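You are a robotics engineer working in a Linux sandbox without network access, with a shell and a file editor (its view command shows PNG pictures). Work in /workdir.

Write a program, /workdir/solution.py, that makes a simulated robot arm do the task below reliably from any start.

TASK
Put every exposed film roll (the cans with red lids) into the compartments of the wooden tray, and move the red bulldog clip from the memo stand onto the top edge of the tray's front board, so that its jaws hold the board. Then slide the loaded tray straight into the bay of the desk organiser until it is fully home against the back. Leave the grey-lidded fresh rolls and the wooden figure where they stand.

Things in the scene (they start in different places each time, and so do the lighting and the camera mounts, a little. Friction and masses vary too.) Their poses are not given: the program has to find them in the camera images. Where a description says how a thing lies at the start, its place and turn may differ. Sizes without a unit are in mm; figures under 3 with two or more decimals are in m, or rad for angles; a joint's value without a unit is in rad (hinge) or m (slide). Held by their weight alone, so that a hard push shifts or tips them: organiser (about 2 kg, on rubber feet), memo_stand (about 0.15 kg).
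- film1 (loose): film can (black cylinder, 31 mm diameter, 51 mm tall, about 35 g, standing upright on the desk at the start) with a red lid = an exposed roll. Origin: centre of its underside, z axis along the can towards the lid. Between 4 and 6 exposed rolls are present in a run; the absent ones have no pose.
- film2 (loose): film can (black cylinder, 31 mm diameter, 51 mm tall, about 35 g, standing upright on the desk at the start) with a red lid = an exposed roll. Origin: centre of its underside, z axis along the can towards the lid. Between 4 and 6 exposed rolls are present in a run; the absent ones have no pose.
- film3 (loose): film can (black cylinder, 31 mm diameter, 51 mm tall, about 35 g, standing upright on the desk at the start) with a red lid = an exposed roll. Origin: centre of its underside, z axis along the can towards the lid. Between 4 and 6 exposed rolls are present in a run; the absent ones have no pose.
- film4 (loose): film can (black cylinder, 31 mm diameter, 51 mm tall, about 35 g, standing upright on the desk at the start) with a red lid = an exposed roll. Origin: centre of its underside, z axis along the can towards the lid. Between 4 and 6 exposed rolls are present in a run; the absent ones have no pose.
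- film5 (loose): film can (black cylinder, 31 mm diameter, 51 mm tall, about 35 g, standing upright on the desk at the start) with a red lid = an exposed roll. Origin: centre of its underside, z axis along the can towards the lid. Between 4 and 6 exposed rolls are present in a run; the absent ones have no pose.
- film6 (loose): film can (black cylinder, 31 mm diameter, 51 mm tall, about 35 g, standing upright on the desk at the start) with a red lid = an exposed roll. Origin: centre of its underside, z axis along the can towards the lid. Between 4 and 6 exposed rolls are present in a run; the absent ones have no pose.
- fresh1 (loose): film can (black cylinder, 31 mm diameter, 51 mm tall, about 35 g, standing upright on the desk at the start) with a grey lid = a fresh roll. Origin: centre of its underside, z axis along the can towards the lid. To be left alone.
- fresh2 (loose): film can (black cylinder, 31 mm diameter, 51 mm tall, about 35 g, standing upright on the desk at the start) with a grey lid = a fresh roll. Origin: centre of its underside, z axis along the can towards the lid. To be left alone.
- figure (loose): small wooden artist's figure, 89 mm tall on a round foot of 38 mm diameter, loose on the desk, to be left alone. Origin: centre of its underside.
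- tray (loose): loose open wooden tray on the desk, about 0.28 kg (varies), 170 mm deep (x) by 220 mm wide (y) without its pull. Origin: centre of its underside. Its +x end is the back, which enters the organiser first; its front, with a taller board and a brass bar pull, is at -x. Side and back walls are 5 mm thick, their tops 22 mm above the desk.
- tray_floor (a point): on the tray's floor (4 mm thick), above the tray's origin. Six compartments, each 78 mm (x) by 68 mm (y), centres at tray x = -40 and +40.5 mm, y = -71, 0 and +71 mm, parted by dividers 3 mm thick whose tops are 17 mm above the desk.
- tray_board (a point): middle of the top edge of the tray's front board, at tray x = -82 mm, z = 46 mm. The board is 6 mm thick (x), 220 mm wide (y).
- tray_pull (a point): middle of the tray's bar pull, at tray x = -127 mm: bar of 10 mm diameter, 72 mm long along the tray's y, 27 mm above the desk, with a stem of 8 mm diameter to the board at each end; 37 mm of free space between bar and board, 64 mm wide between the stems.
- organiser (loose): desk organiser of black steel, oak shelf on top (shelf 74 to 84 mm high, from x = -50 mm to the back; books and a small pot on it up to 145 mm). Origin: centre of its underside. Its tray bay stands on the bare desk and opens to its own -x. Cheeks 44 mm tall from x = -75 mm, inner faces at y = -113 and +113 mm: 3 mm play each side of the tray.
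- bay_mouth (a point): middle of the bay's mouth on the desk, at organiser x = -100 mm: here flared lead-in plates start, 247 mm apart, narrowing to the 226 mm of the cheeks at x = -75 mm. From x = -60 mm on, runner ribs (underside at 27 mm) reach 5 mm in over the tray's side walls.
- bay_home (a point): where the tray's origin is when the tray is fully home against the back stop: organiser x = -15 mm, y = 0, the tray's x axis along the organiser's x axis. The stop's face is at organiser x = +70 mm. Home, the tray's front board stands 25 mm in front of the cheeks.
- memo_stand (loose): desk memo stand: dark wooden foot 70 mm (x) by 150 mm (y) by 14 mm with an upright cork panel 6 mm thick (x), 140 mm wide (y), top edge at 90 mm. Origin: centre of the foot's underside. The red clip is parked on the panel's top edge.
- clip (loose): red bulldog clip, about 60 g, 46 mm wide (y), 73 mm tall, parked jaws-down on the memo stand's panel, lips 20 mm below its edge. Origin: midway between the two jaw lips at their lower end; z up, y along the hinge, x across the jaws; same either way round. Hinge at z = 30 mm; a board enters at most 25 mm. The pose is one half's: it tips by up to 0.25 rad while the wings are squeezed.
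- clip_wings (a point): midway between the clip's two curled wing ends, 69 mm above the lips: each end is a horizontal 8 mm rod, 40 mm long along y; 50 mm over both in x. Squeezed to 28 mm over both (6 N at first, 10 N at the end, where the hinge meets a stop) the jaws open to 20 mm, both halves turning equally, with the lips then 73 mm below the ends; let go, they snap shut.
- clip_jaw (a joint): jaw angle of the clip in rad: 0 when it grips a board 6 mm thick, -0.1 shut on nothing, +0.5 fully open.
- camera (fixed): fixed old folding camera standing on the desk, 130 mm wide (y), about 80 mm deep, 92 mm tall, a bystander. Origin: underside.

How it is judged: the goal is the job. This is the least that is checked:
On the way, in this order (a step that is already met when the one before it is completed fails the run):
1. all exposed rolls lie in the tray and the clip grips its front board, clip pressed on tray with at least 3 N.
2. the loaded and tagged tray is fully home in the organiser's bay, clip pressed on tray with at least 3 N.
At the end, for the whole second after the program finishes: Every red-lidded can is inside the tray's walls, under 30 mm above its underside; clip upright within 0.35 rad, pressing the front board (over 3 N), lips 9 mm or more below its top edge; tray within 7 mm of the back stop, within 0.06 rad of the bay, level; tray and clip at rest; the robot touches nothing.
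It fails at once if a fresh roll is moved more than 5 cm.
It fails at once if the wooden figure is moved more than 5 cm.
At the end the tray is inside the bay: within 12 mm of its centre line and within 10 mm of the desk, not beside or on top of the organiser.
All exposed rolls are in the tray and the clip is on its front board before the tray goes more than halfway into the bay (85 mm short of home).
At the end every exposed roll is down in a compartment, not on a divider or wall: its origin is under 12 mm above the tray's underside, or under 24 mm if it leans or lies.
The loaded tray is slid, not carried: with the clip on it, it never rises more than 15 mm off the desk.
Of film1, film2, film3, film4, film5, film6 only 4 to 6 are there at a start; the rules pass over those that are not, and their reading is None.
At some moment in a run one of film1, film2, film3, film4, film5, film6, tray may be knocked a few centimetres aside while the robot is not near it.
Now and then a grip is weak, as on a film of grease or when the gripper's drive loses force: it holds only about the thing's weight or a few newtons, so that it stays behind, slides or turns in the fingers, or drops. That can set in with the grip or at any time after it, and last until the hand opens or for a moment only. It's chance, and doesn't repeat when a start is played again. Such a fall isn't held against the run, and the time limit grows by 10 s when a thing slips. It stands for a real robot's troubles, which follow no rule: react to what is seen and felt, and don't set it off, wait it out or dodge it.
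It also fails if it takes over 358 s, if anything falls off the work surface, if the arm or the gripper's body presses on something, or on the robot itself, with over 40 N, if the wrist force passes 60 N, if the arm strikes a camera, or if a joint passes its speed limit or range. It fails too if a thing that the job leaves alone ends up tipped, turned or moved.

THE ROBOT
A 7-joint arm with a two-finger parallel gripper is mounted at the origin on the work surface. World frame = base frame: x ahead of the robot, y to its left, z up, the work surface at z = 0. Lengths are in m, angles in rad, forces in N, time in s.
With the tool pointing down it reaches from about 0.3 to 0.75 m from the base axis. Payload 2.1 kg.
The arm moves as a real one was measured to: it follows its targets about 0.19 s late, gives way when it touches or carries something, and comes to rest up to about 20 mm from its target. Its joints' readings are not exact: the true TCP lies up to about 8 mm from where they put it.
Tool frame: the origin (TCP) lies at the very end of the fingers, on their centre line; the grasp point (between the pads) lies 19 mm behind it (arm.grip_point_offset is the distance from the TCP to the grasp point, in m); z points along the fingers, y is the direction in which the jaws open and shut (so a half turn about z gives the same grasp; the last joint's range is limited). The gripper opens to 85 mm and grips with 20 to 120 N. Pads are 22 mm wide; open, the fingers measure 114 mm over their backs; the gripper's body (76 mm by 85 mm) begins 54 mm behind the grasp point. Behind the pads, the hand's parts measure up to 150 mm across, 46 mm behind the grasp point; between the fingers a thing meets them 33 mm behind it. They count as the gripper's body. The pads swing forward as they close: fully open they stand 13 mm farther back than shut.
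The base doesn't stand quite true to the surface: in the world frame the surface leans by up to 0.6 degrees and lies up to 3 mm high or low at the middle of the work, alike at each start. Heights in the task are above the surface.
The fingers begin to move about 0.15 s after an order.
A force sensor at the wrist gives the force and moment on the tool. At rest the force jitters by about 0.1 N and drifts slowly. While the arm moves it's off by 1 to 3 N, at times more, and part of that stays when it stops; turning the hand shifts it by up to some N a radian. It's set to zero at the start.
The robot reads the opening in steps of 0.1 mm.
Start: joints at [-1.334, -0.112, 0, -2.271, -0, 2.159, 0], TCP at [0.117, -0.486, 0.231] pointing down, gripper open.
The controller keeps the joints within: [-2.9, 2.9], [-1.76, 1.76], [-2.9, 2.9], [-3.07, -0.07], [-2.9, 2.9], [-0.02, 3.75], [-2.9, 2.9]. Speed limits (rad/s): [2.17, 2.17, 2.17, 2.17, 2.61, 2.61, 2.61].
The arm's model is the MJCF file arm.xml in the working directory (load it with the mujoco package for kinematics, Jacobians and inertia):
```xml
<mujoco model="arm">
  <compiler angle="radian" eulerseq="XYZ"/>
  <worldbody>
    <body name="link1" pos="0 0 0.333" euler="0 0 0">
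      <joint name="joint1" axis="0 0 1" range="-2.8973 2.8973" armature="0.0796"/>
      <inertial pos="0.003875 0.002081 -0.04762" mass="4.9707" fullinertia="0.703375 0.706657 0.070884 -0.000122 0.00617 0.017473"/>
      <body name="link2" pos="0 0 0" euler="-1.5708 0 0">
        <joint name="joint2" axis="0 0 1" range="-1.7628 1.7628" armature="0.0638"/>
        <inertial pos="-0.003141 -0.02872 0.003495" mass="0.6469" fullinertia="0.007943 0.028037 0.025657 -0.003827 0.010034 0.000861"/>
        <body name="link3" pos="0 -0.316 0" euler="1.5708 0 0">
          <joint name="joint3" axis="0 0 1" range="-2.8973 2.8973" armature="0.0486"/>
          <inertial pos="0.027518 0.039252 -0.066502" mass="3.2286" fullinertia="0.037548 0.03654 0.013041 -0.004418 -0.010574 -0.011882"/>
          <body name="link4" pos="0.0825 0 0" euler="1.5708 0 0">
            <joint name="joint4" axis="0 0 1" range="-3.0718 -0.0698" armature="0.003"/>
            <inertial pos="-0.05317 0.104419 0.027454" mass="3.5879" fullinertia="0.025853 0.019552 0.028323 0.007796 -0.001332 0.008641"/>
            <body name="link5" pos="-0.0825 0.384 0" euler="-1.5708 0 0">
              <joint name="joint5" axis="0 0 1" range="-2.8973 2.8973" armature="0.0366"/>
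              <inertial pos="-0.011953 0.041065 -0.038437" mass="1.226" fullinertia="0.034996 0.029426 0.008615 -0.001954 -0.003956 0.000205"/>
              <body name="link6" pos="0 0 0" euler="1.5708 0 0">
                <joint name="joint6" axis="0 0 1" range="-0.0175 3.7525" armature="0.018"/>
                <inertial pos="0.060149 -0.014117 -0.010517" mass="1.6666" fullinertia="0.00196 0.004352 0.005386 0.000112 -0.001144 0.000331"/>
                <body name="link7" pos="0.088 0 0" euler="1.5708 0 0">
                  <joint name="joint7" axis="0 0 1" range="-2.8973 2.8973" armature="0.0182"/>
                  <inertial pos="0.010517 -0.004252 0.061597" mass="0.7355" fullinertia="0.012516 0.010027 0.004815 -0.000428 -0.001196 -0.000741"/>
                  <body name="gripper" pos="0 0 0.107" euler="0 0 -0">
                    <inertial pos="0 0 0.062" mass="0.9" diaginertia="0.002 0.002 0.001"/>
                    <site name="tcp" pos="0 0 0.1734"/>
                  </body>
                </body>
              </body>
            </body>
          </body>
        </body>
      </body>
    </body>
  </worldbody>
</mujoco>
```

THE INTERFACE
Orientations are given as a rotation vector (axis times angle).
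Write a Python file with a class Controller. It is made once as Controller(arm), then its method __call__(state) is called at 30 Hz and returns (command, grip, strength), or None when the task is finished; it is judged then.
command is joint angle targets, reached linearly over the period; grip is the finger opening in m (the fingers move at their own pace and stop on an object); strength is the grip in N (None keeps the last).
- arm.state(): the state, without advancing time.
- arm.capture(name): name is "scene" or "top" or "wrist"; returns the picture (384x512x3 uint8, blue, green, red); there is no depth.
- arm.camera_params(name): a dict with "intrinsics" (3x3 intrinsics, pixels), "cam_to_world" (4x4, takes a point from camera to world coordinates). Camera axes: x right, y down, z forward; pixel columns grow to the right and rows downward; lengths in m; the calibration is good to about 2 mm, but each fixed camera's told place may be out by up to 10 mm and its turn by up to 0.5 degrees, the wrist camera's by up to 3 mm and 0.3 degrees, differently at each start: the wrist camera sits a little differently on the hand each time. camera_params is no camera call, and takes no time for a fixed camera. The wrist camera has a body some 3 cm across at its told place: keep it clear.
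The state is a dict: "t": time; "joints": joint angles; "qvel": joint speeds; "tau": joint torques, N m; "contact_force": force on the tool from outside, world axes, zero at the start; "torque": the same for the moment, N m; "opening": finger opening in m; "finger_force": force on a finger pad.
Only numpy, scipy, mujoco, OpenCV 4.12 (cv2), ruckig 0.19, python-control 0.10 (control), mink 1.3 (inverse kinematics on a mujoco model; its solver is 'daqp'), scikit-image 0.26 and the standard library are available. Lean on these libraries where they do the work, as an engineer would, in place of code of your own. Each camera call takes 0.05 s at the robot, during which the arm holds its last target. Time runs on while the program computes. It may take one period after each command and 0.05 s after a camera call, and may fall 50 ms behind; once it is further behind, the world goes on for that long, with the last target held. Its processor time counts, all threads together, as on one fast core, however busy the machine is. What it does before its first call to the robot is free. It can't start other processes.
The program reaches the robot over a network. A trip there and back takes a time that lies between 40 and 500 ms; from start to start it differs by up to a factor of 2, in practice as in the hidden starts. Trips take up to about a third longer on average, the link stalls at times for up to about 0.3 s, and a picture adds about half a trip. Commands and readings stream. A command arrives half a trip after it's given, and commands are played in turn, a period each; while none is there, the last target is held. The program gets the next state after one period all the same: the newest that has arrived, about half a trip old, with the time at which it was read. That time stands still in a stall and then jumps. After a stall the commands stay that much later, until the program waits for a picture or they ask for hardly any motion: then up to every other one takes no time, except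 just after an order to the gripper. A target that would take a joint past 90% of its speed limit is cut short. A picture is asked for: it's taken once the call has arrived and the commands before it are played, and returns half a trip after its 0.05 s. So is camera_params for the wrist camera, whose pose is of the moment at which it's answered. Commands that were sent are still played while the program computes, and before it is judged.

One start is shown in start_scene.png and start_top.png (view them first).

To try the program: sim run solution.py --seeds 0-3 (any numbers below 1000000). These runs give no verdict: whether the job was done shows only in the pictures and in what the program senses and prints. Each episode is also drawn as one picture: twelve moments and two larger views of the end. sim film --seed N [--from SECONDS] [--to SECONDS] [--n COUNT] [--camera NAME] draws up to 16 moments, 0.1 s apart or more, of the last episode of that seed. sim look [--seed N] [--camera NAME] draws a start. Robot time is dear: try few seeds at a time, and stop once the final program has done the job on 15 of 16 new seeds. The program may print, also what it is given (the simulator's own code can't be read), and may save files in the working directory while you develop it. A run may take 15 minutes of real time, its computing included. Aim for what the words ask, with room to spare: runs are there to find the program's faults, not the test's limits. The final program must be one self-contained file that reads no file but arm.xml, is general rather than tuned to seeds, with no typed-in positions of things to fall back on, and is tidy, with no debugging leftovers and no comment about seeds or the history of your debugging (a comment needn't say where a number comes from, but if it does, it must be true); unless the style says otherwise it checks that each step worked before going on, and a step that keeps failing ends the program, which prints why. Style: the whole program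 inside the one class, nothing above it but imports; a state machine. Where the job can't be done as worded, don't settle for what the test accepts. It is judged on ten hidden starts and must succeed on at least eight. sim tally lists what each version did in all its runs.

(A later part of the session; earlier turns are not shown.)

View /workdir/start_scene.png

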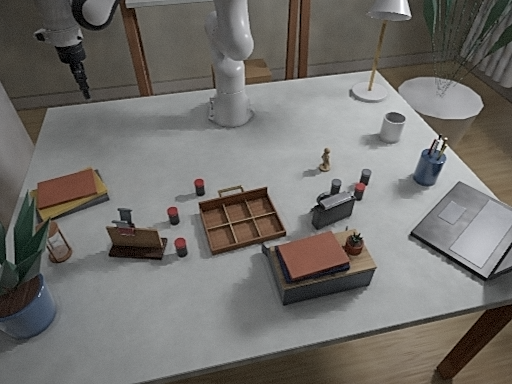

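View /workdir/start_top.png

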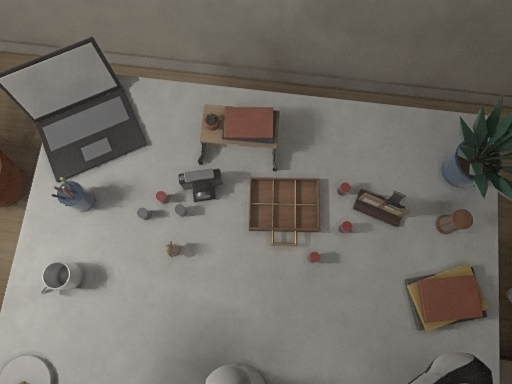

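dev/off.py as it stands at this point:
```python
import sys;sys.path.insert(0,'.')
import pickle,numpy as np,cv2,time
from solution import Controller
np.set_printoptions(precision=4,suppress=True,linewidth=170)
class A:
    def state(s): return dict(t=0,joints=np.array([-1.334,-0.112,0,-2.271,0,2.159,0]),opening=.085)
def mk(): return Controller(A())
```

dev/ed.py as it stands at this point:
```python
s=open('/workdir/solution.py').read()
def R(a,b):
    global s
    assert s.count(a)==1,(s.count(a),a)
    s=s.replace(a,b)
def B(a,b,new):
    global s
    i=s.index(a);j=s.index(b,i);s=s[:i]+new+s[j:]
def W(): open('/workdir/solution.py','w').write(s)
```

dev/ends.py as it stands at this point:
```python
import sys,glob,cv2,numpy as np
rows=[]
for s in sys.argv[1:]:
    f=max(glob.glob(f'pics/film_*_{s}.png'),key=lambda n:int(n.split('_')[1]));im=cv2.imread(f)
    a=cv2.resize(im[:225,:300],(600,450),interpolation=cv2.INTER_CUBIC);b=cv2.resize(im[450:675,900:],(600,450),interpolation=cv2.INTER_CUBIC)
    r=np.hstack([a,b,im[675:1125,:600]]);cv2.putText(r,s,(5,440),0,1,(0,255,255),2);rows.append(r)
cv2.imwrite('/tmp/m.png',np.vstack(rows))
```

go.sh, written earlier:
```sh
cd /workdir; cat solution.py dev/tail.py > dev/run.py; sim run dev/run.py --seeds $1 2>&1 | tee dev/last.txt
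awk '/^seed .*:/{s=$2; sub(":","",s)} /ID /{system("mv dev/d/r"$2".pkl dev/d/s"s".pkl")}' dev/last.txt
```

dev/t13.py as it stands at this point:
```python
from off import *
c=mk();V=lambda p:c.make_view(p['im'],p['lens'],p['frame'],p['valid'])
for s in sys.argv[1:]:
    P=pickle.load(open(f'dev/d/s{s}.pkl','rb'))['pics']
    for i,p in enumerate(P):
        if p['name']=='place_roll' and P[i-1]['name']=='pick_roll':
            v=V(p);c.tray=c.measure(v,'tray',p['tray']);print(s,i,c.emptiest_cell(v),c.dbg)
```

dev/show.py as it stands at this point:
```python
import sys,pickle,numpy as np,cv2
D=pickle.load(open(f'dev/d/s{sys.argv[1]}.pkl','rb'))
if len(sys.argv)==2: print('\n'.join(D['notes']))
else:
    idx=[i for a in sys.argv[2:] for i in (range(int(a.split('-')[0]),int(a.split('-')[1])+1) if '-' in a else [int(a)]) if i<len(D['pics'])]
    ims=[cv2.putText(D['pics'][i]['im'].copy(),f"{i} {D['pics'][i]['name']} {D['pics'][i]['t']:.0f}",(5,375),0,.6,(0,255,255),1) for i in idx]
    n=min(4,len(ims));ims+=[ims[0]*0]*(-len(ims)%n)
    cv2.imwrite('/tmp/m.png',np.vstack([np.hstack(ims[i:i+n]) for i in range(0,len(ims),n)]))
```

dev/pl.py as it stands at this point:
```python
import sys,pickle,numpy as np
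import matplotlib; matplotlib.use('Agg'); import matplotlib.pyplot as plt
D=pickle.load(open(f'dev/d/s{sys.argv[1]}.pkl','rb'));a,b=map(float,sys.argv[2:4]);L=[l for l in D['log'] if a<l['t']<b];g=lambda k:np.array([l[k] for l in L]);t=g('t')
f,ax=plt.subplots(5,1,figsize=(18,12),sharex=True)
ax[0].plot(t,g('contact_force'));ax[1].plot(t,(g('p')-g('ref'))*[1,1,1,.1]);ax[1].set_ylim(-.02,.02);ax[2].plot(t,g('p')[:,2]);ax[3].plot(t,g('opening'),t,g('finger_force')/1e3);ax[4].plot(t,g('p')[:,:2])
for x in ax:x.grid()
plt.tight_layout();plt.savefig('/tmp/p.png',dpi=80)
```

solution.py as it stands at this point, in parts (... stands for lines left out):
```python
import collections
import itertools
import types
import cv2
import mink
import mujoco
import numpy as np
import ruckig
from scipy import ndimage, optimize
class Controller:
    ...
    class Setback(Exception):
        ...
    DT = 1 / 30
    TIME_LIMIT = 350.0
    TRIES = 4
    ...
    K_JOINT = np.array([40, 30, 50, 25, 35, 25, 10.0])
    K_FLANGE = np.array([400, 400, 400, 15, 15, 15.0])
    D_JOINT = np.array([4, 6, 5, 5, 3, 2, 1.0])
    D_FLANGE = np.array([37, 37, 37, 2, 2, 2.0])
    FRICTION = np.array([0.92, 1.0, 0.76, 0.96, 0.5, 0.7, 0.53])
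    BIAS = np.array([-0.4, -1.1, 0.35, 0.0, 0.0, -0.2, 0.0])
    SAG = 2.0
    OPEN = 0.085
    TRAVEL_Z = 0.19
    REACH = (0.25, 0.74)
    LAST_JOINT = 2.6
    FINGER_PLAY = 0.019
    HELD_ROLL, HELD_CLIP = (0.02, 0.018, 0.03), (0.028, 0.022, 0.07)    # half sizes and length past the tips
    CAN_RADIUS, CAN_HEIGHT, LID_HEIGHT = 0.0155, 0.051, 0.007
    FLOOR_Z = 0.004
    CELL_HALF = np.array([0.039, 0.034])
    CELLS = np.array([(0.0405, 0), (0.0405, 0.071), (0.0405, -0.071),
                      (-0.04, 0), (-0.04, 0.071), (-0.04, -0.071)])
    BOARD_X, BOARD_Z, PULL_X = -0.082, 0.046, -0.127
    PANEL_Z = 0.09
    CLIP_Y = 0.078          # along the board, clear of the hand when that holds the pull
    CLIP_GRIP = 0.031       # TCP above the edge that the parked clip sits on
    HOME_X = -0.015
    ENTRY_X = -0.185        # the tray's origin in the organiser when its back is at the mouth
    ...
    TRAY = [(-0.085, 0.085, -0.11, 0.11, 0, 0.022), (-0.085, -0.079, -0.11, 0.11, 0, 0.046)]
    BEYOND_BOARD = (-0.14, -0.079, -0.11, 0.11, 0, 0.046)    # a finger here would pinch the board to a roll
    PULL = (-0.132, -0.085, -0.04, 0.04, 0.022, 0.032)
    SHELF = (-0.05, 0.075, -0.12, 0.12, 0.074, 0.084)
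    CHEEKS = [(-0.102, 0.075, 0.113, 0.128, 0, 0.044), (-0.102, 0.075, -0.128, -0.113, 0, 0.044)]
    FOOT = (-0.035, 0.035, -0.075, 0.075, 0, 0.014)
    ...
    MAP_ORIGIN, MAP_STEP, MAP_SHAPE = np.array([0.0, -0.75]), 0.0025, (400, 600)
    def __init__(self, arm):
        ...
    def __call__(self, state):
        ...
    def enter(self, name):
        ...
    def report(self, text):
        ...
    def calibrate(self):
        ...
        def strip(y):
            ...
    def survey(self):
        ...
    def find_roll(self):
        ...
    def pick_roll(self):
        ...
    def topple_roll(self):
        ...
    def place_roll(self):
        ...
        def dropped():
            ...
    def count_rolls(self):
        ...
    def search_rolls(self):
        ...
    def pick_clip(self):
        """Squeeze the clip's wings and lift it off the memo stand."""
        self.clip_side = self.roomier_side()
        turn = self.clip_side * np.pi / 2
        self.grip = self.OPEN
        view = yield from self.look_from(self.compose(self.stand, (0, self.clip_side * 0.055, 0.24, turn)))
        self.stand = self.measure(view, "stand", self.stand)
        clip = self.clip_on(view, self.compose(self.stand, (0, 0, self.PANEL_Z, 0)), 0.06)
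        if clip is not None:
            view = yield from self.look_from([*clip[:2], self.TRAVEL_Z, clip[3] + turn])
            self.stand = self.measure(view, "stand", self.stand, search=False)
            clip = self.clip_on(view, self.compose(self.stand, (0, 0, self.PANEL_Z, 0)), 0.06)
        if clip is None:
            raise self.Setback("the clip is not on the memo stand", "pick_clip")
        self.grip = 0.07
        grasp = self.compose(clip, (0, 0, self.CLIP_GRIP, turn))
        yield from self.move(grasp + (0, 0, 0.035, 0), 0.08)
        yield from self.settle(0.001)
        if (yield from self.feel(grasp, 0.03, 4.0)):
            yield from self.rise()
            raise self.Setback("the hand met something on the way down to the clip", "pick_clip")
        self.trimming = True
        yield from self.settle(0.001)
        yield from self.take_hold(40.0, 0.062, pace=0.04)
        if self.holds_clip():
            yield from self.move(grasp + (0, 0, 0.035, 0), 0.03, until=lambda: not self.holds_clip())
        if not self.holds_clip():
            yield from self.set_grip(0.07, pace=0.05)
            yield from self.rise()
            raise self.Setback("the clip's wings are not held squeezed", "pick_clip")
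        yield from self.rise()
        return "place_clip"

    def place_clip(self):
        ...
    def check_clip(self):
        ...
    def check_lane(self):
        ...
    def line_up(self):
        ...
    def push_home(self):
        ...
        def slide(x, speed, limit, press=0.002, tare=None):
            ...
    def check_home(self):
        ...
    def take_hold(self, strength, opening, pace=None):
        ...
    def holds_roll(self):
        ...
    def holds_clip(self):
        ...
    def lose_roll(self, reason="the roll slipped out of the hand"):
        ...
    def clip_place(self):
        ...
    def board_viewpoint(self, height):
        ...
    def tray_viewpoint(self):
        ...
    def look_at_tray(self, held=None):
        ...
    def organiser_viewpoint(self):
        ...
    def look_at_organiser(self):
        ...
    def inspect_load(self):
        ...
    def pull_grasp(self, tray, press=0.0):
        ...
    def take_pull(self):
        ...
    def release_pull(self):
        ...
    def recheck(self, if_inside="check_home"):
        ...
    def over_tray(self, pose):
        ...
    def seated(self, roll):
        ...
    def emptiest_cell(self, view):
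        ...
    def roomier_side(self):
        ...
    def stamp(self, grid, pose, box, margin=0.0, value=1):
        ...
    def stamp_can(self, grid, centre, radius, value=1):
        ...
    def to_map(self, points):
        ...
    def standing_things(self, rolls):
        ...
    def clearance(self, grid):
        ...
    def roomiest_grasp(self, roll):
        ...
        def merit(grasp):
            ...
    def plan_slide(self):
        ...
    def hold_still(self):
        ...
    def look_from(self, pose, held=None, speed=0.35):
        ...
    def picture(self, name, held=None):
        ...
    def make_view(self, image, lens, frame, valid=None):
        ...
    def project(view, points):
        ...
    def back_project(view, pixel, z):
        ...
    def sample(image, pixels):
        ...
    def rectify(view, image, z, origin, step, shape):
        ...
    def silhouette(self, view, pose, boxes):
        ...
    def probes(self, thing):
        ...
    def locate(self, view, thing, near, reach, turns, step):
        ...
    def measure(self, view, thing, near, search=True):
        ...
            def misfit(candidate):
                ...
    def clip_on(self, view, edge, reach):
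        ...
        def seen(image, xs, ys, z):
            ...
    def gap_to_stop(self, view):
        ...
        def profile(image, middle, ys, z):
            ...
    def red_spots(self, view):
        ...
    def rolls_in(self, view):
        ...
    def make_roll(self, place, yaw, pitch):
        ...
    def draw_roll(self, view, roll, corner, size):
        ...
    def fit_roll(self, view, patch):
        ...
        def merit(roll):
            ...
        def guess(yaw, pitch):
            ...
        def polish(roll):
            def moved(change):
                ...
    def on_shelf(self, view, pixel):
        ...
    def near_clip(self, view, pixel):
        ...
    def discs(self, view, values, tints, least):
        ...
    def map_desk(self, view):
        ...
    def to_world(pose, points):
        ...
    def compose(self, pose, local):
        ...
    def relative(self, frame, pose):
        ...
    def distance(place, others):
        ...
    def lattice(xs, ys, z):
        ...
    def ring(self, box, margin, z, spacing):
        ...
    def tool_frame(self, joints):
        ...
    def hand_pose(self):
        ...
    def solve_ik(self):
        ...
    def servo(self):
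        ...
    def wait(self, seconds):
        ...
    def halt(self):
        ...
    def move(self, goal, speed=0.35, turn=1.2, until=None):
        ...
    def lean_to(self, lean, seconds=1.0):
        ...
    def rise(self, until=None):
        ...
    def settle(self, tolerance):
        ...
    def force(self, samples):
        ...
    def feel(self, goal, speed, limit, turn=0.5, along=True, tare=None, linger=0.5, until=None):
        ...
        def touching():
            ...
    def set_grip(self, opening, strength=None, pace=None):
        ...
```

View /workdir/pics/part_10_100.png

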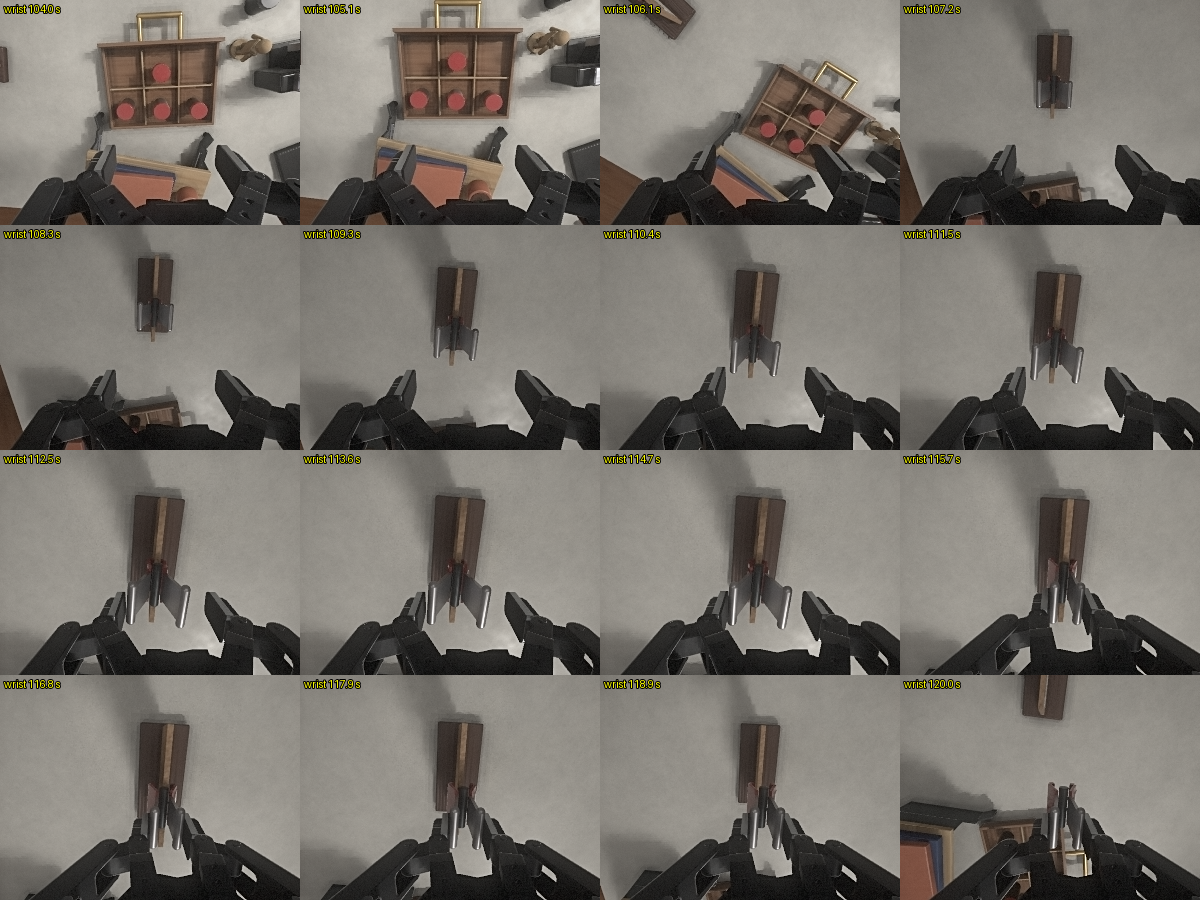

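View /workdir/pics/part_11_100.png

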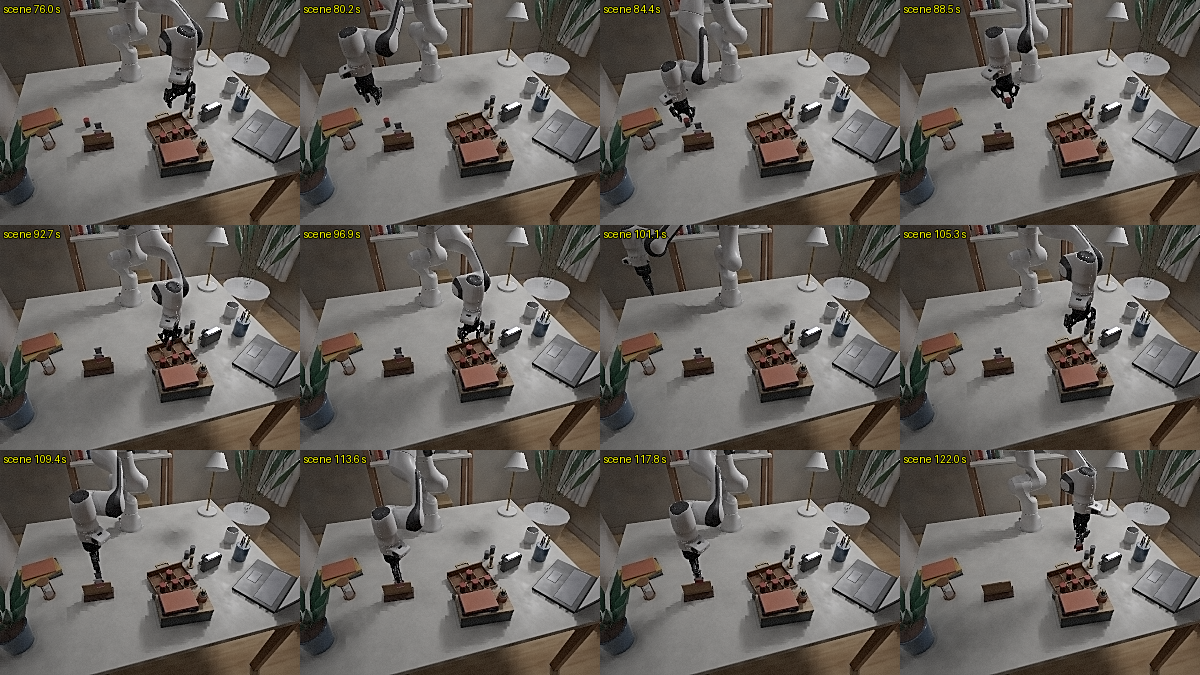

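```bash
cd /workdir && cat > dev/x7.py <<'EOF'

_B2=Controller
class Controller(_B2):
    def find_roll(s):
        s.roll_count=0; s.leads=[]
        s.loaded=[types.SimpleNamespace(pose=s.compose(s.tray,(0,-.05,0,0)))]
        yield
        return 'pick_clip'
    def place_clip(s):
        yield
EOF
sh dev/go.sh 100 dev/x7.py; python dev/show.py 100; sim tally | tail -2; cat > dev/t25.py <<'EOF'
from off import *
c=mk();V=lambda p:c.make_view(p['im'],p['lens'],p['frame'],p['valid']);out=[]
for s in (100,5,6,7,9,10,11,13,14,20,36,51):
    P=pickle.load(open(f'dev/d/s{s}.pkl','rb'))['pics']
    for i,p in enumerate(P):
        if p['name']=='pick_clip':
            v=V(p);st=c.measure(v,'stand',p['stand'],P[i-1]['name']!='pick_clip');e=c.compose(st,(0,0,.09,0))
            if hasattr(c,'panel_edge'):
                e2=c.panel_edge(v,st);print(s,i,(1e3*c.relative(e,e2)).round(1));e=e2
            pts=c.to_world(e,np.array([[(x,y,0) for x in np.linspace(-.04,.04,160)] for y in np.linspace(-.1,.1,400)]).reshape(-1,3))
            u=c.project(v,pts).astype(np.float32).reshape(400,-1,2);im=cv2.remap(p['im'],u[...,0],u[...,1],cv2.INTER_CUBIC);im=np.uint8(255*(im/255)**.7)
            im[::6,[73,86]]=(0,255,0);cv2.putText(im,f"{s}",(3,20),0,.6,(255,255,0));out.append(im)
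cv2.imwrite('/tmp/m.png',np.vstack([np.hstack(out[i:i+12]) for i in range(0,len(out),12)]))
EOF
python dev/t25.py
```

View /tmp/m.png

```text
seed 100: ran (24.95 s, 0.48 s of it while the program computed)
  peaks (forces smoothed over 0.04 s; joint_speed as a share of its limit): {'wrist_N': 6.03, 'joint_speed': 0.62}
  printed:
    ID ef459952
       8.9 s  survey: 4 exposed rolls to load
seed 100 drawn, picture: /workdir/pics/film_44_100.png
1 run
1.1 [-1] calibrate grip (0.0,) 0.0 0.0
5.5 [2] survey tray [0.5566 0.0977 0.005  0.1438]
7.5 [3] survey organiser [ 0.7738  0.0959  0.0021 -0.1019]
8.9 [4] survey organiser [ 0.7731  0.0952  0.0023 -0.1096]
12.1 [5] pick_clip stand [ 0.5701 -0.2802  0.0003 -0.1008]
12.1 [5] pick_clip clip [ 0.572  -0.2613  0.0903 -0.1008] None
13.9 [6] pick_clip stand [ 0.5706 -0.2791  0.0021 -0.0991]
13.9 [6] pick_clip clip [ 0.5721 -0.2631  0.0921 -0.0991] None
17.6 [6] pick_clip feel False [-0.0006  0.0012  0.0013 -0.0004]
21.3 [6] pick_clip grip (0.0, 40.0, 0.04) 0.0273 39.1
version 20, solution.py as it stands: 8 runs, on seeds 100-107; peak wrist force 16 N, highest fall 0 mm, largest shift of a thing to be left alone 7 mm
version 21, dev/run.py: 1 runs, on seeds 100; peak wrist force 6 N, highest fall 0 mm, largest shift of a thing to be left alone 2 mm
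```

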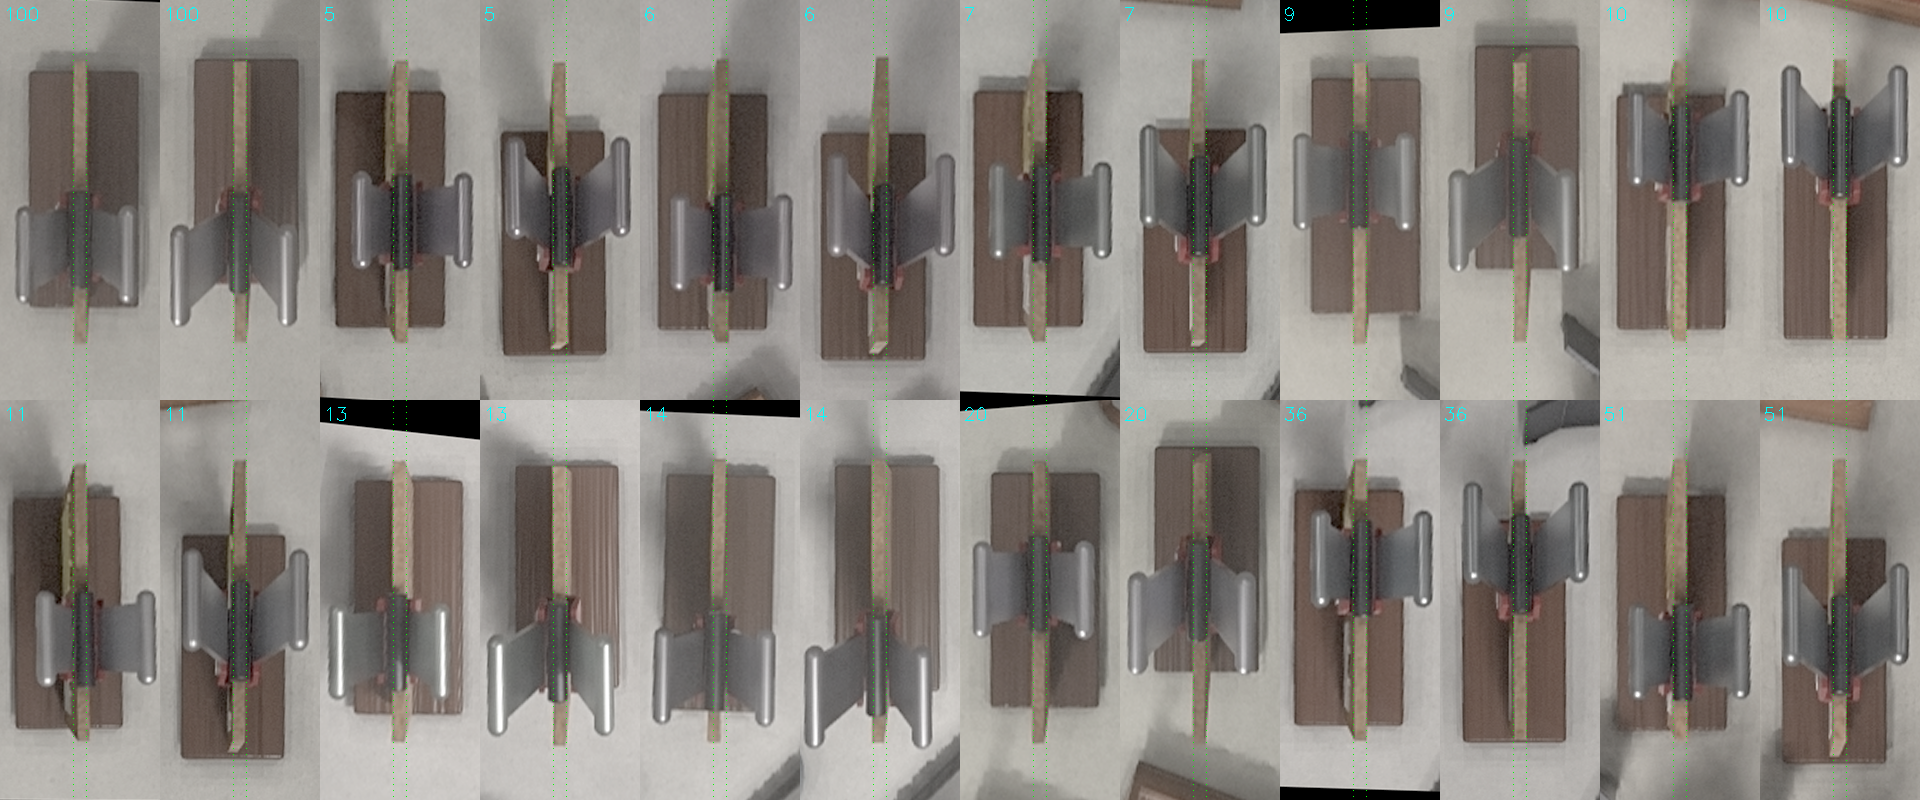

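```bash
cd /workdir && cat > dev/t26.py <<'EOF'
from off import *
import matplotlib; matplotlib.use('Agg'); import matplotlib.pyplot as plt
c=mk();f,ax=plt.subplots(3,3,figsize=(18,12));ax=ax.ravel()
for a,s in zip(ax,(100,5,7,9,10,13,14,36,51)):
    D=pickle.load(open(f'dev/d/s{s}.pkl','rb'));L=[l for l in D['log'] if l['name']=='pick_clip'];k=[i for i,l in enumerate(L) if l['grip']==.07][0];L=L[k:]
    t=np.array([l['t'] for l in L]);e=np.array([c.relative(l['ref'],l['p']) for l in L])*1e3;F=np.array([c.relative((0,0,0,l['ref'][3]),[*l['contact_force'],0]) for l in L])
    a.plot(t,e[:,1],'r',t,e[:,0],'b',t,F[:,1]-F[0,1],'k',t,[l['opening']*100 for l in L],'g',t,[(l['p'][2]-.12)*100 for l in L],'c');a.set_ylim(-6,8);a.grid();a.set_title(s)
plt.tight_layout();plt.savefig('/tmp/p.png',dpi=80)
EOF
python dev/t26.py
```

View /tmp/p.png

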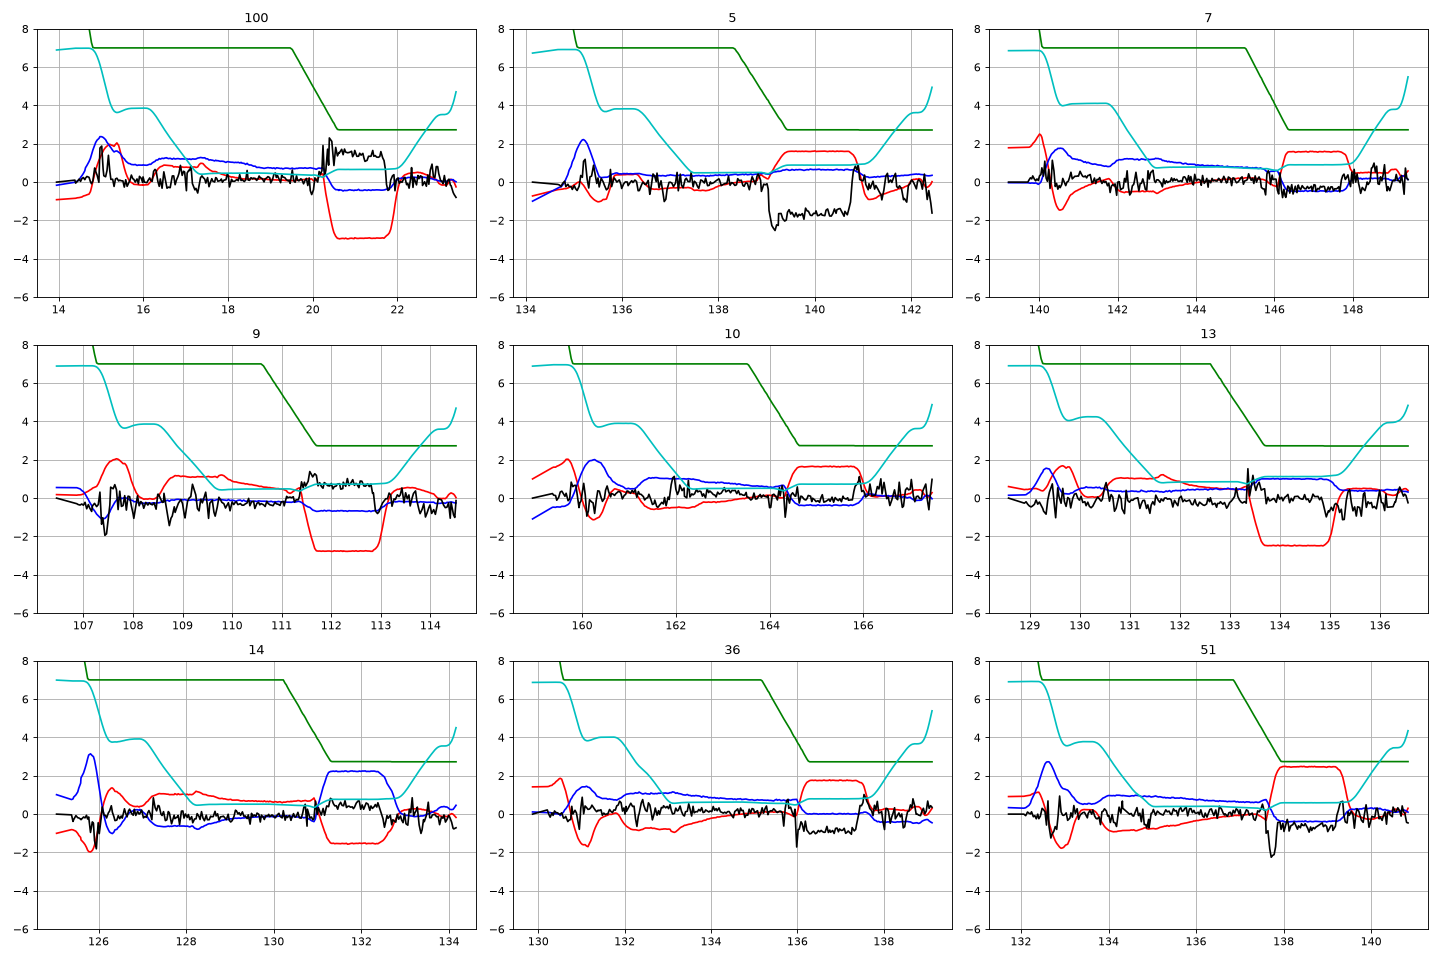

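```bash
cd /workdir && cat > /tmp/e.py <<'EOF'
import sys;sys.path.insert(0,'dev')
from ed import *
R("""        yield from self.take_hold(40.0, 0.062, pace=0.04)
""","""        # Squeezing drives the clip down onto the light stand, so the hand rises once the jaws are free.
        yield from self.set_grip(0.042, 40.0, pace=0.04)
        if self.state["opening"] < 0.045:
            yield from self.move(self.ref + (0, 0, 0.007, 0), 0.02)
        yield from self.take_hold(40.0, 0.062, pace=0.04)
""")
W()
EOF
python /tmp/e.py; sed -n '/def pick_clip/,/def place_clip/p' solution.py; sh dev/go.sh 100,103 dev/x7.py; sim tally | tail -1; sed -i 's/(100,5,7,9,10,13,14,36,51)/(100,103)/; s/plt.subplots(3,3,figsize=(18,12))/plt.subplots(1,2,figsize=(16,6))/' dev/t26.py; python dev/t26.py
```

View /tmp/p.png

```text
    def pick_clip(self):
        """Squeeze the clip's wings and lift it off the memo stand."""
        self.clip_side = self.roomier_side()
        turn = self.clip_side * np.pi / 2
        self.grip = self.OPEN
        view = yield from self.look_from(self.compose(self.stand, (0, self.clip_side * 0.055, 0.24, turn)))
        self.stand = self.measure(view, "stand", self.stand)
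        clip = self.clip_on(view, self.compose(self.stand, (0, 0, self.PANEL_Z, 0)), 0.06)
        if clip is not None:
            view = yield from self.look_from([*clip[:2], self.TRAVEL_Z, clip[3] + turn])
            self.stand = self.measure(view, "stand", self.stand, search=False)
            clip = self.clip_on(view, self.compose(self.stand, (0, 0, self.PANEL_Z, 0)), 0.06)
        if clip is None:
            raise self.Setback("the clip is not on the memo stand", "pick_clip")
        self.grip = 0.07
        grasp = self.compose(clip, (0, 0, self.CLIP_GRIP, turn))
        yield from self.move(grasp + (0, 0, 0.035, 0), 0.08)
        yield from self.settle(0.001)
        if (yield from self.feel(grasp, 0.03, 4.0)):
            yield from self.rise()
            raise self.Setback("the hand met something on the way down to the clip", "pick_clip")
        self.trimming = True
        yield from self.settle(0.001)
        # Squeezing drives the clip down onto the light stand, so the hand rises once the jaws are free.
        yield from self.set_grip(0.042, 40.0, pace=0.04)
        if self.state["opening"] < 0.045:
            yield from self.move(self.ref + (0, 0, 0.007, 0), 0.02)
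        yield from self.take_hold(40.0, 0.062, pace=0.04)
        if self.holds_clip():
            yield from self.move(grasp + (0, 0, 0.035, 0), 0.03, until=lambda: not self.holds_clip())
        if not self.holds_clip():
            yield from self.set_grip(0.07, pace=0.05)
            yield from self.rise()
            raise self.Setback("the clip's wings are not held squeezed", "pick_clip")
        yield from self.rise()
        return "place_clip"

    def place_clip(self):
seed 100: ran (25.4 s, 0.52 s of it while the program computed)
  peaks (forces smoothed over 0.04 s; joint_speed as a share of its limit): {'wrist_N': 1.5, 'joint_speed': 0.62}
  printed:
    ID 809bada8
       9.0 s  survey: 4 exposed rolls to load
seed 103: ran (25.51 s, 0.61 s of it while the program computed)
  peaks (forces smoothed over 0.04 s; joint_speed as a share of its limit): {'wrist_N': 1.55, 'joint_speed': 0.49}
  printed:
    ID 3feb004c
      10.2 s  survey: 5 exposed rolls to load
seed 100 drawn, picture: /workdir/pics/film_46_100.png
seed 103 drawn, picture: /workdir/pics/film_46_103.png
2 run
The program as it stands hasn't run.
```

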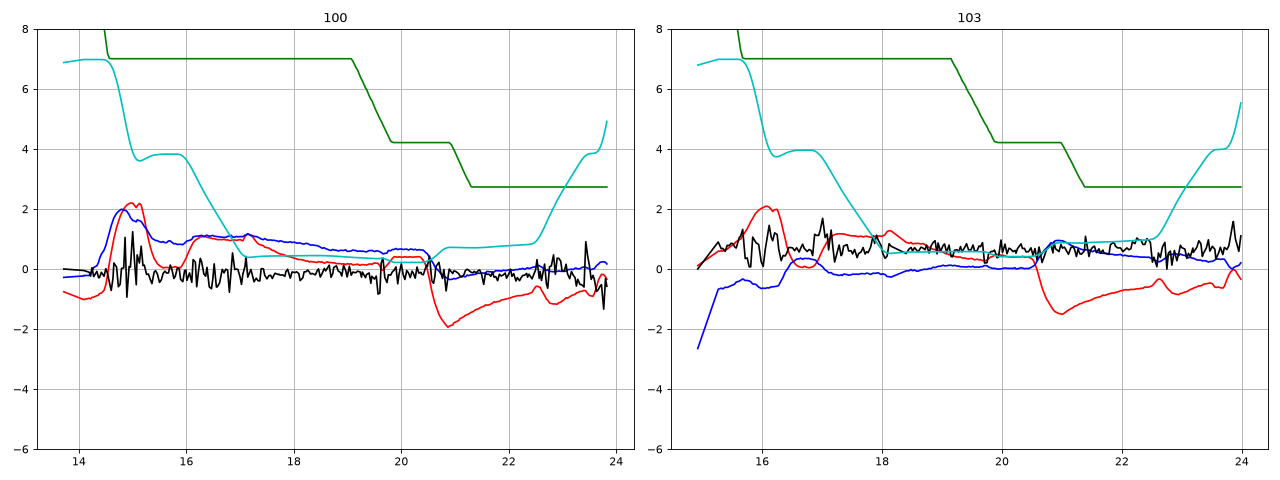

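```bash
cd /workdir && sim tally | tail -2; awk 'length>120{print FNR": "$0}' solution.py; md5sum solution.py; sim run solution.py --seeds 200-203; sim tally | tail -1; python dev/ends.py 200 201 202 203
```

View /tmp/m.png

```text
version 22, dev/run.py: 2 runs, on seeds 100,103; peak wrist force 2 N, highest fall 0 mm, largest shift of a thing to be left alone 0 mm
The program as it stands hasn't run.
b56f3edb58c3fcf99800730d3b437608  solution.py
seed 200: ran (208.0 s, 3.67 s of it while the program computed)
  peaks (forces smoothed over 0.04 s; joint_speed as a share of its limit): {'wrist_N': 10.91, 'joint_speed': 0.66}
  printed:
       8.2 s  survey: 5 exposed rolls to load
      28.7 s  place_roll: 1 in the tray
      50.4 s  place_roll: 2 in the tray
      71.3 s  place_roll: 3 in the tray
      93.4 s  place_roll: 4 in the tray
     115.2 s  place_roll: 5 in the tray
     152.4 s  check_clip: the clip is on the front board
     155.1 s  check_lane: the tray is 3.1 mm and -0.072 rad off the bay's line
     178.3 s  check_lane: the tray is 0.9 mm and 0.003 rad off the bay's line
     204.6 s  check_home: the tray is 2.3 mm from the back stop
     206.3 s  check_home: done
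seed 201: ran (212.59 s, 3.17 s of it while the program computed)
  peaks (forces smoothed over 0.04 s; joint_speed as a share of its limit): {'wrist_N': 17.13, 'joint_speed': 0.61}
  printed:
       8.6 s  survey: 5 exposed rolls to load
      29.5 s  place_roll: 1 in the tray
      50.3 s  place_roll: 2 in the tray
      74.9 s  place_roll: 3 in the tray
      96.9 s  place_roll: 4 in the tray
     120.6 s  place_roll: 5 in the tray
     155.3 s  check_clip: the clip is on the front board
     158.0 s  check_lane: the tray is 48.9 mm and 0.171 rad off the bay's line
     183.0 s  check_lane: the tray is 0.3 mm and 0.003 rad off the bay's line
     209.4 s  check_home: the tray is 0.6 mm from the back stop
     211.0 s  check_home: done
seed 202: ran (185.54 s, 2.54 s of it while the program computed)
  peaks (forces smoothed over 0.04 s; joint_speed as a share of its limit): {'wrist_N': 12.95, 'joint_speed': 0.65}
  printed:
       8.3 s  survey: 4 exposed rolls to load
      28.9 s  place_roll: 1 in the tray
      50.0 s  place_roll: 2 in the tray
      72.7 s  place_roll: 3 in the tray
      95.2 s  place_roll: 4 in the tray
     128.3 s  check_clip: the clip is on the front board
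     130.9 s  check_lane: the tray is 5.3 mm and 0.498 rad off the bay's line
     156.8 s  check_lane: the tray is -0.7 mm and 0.000 rad off the bay's line
     182.5 s  check_home: the tray is 1.2 mm from the back stop
     183.9 s  check_home: done
seed 203: ran (187.98 s, 2.73 s of it while the program computed)
  peaks (forces smoothed over 0.04 s; joint_speed as a share of its limit): {'wrist_N': 13.72, 'joint_speed': 0.59}
  printed:
      10.0 s  survey: 4 exposed rolls to load
      32.0 s  place_roll: 1 in the tray
      53.4 s  place_roll: 2 in the tray
      76.9 s  place_roll: 3 in the tray
      98.3 s  place_roll: 4 in the tray
     131.5 s  check_clip: the clip is on the front board
     134.1 s  check_lane: the tray is 20.3 mm and 0.203 rad off the bay's line
     157.8 s  check_lane: the tray is -0.2 mm and 0.003 rad off the bay's line
     184.7 s  check_home: the tray is 1.2 mm from the back stop
     186.4 s  check_home: done
seed 200 drawn, picture: /workdir/pics/film_50_200.png
seed 201 drawn, picture: /workdir/pics/film_50_201.png
seed 202 drawn, picture: /workdir/pics/film_50_202.png
seed 203 drawn, picture: /workdir/pics/film_50_203.png
4 run
version 23, solution.py as it stands: 4 runs, on seeds 200-203; peak wrist force 17 N, highest fall 0 mm, largest shift of a thing to be left alone 1 mm
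```

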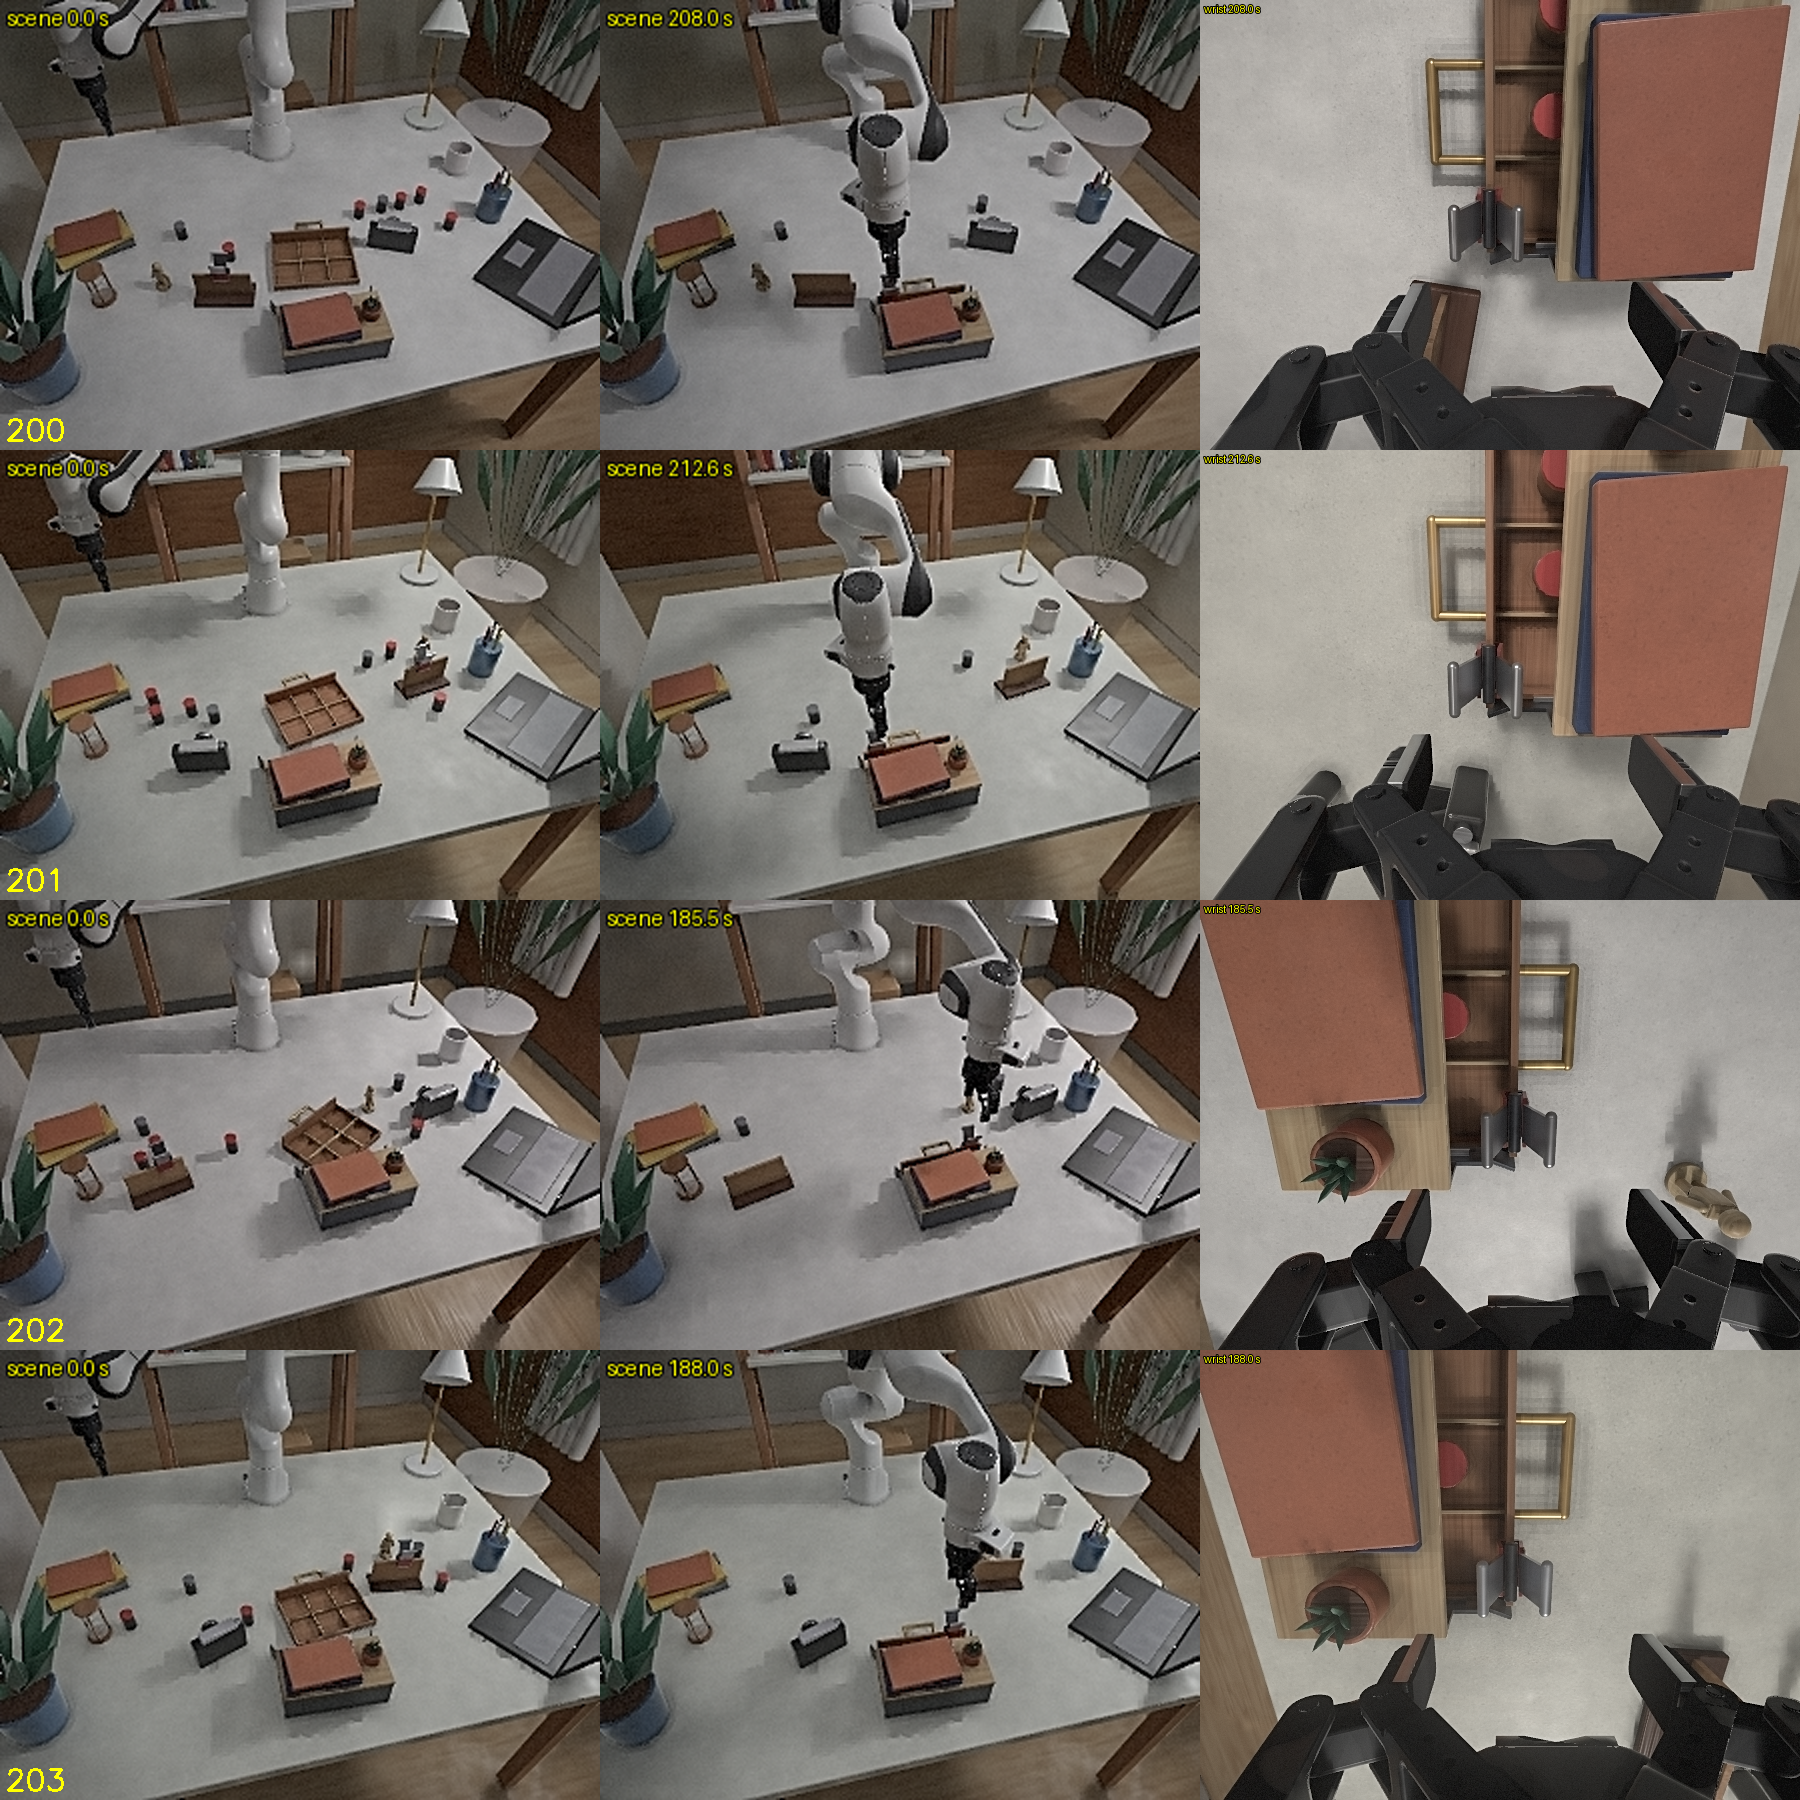

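```bash
cd /workdir && sim run solution.py --seeds 204-207; sim tally | tail -1; python dev/ends.py 204 205 206 207
```

View /tmp/m.png

```text
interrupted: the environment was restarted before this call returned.
```

```text
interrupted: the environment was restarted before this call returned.
```

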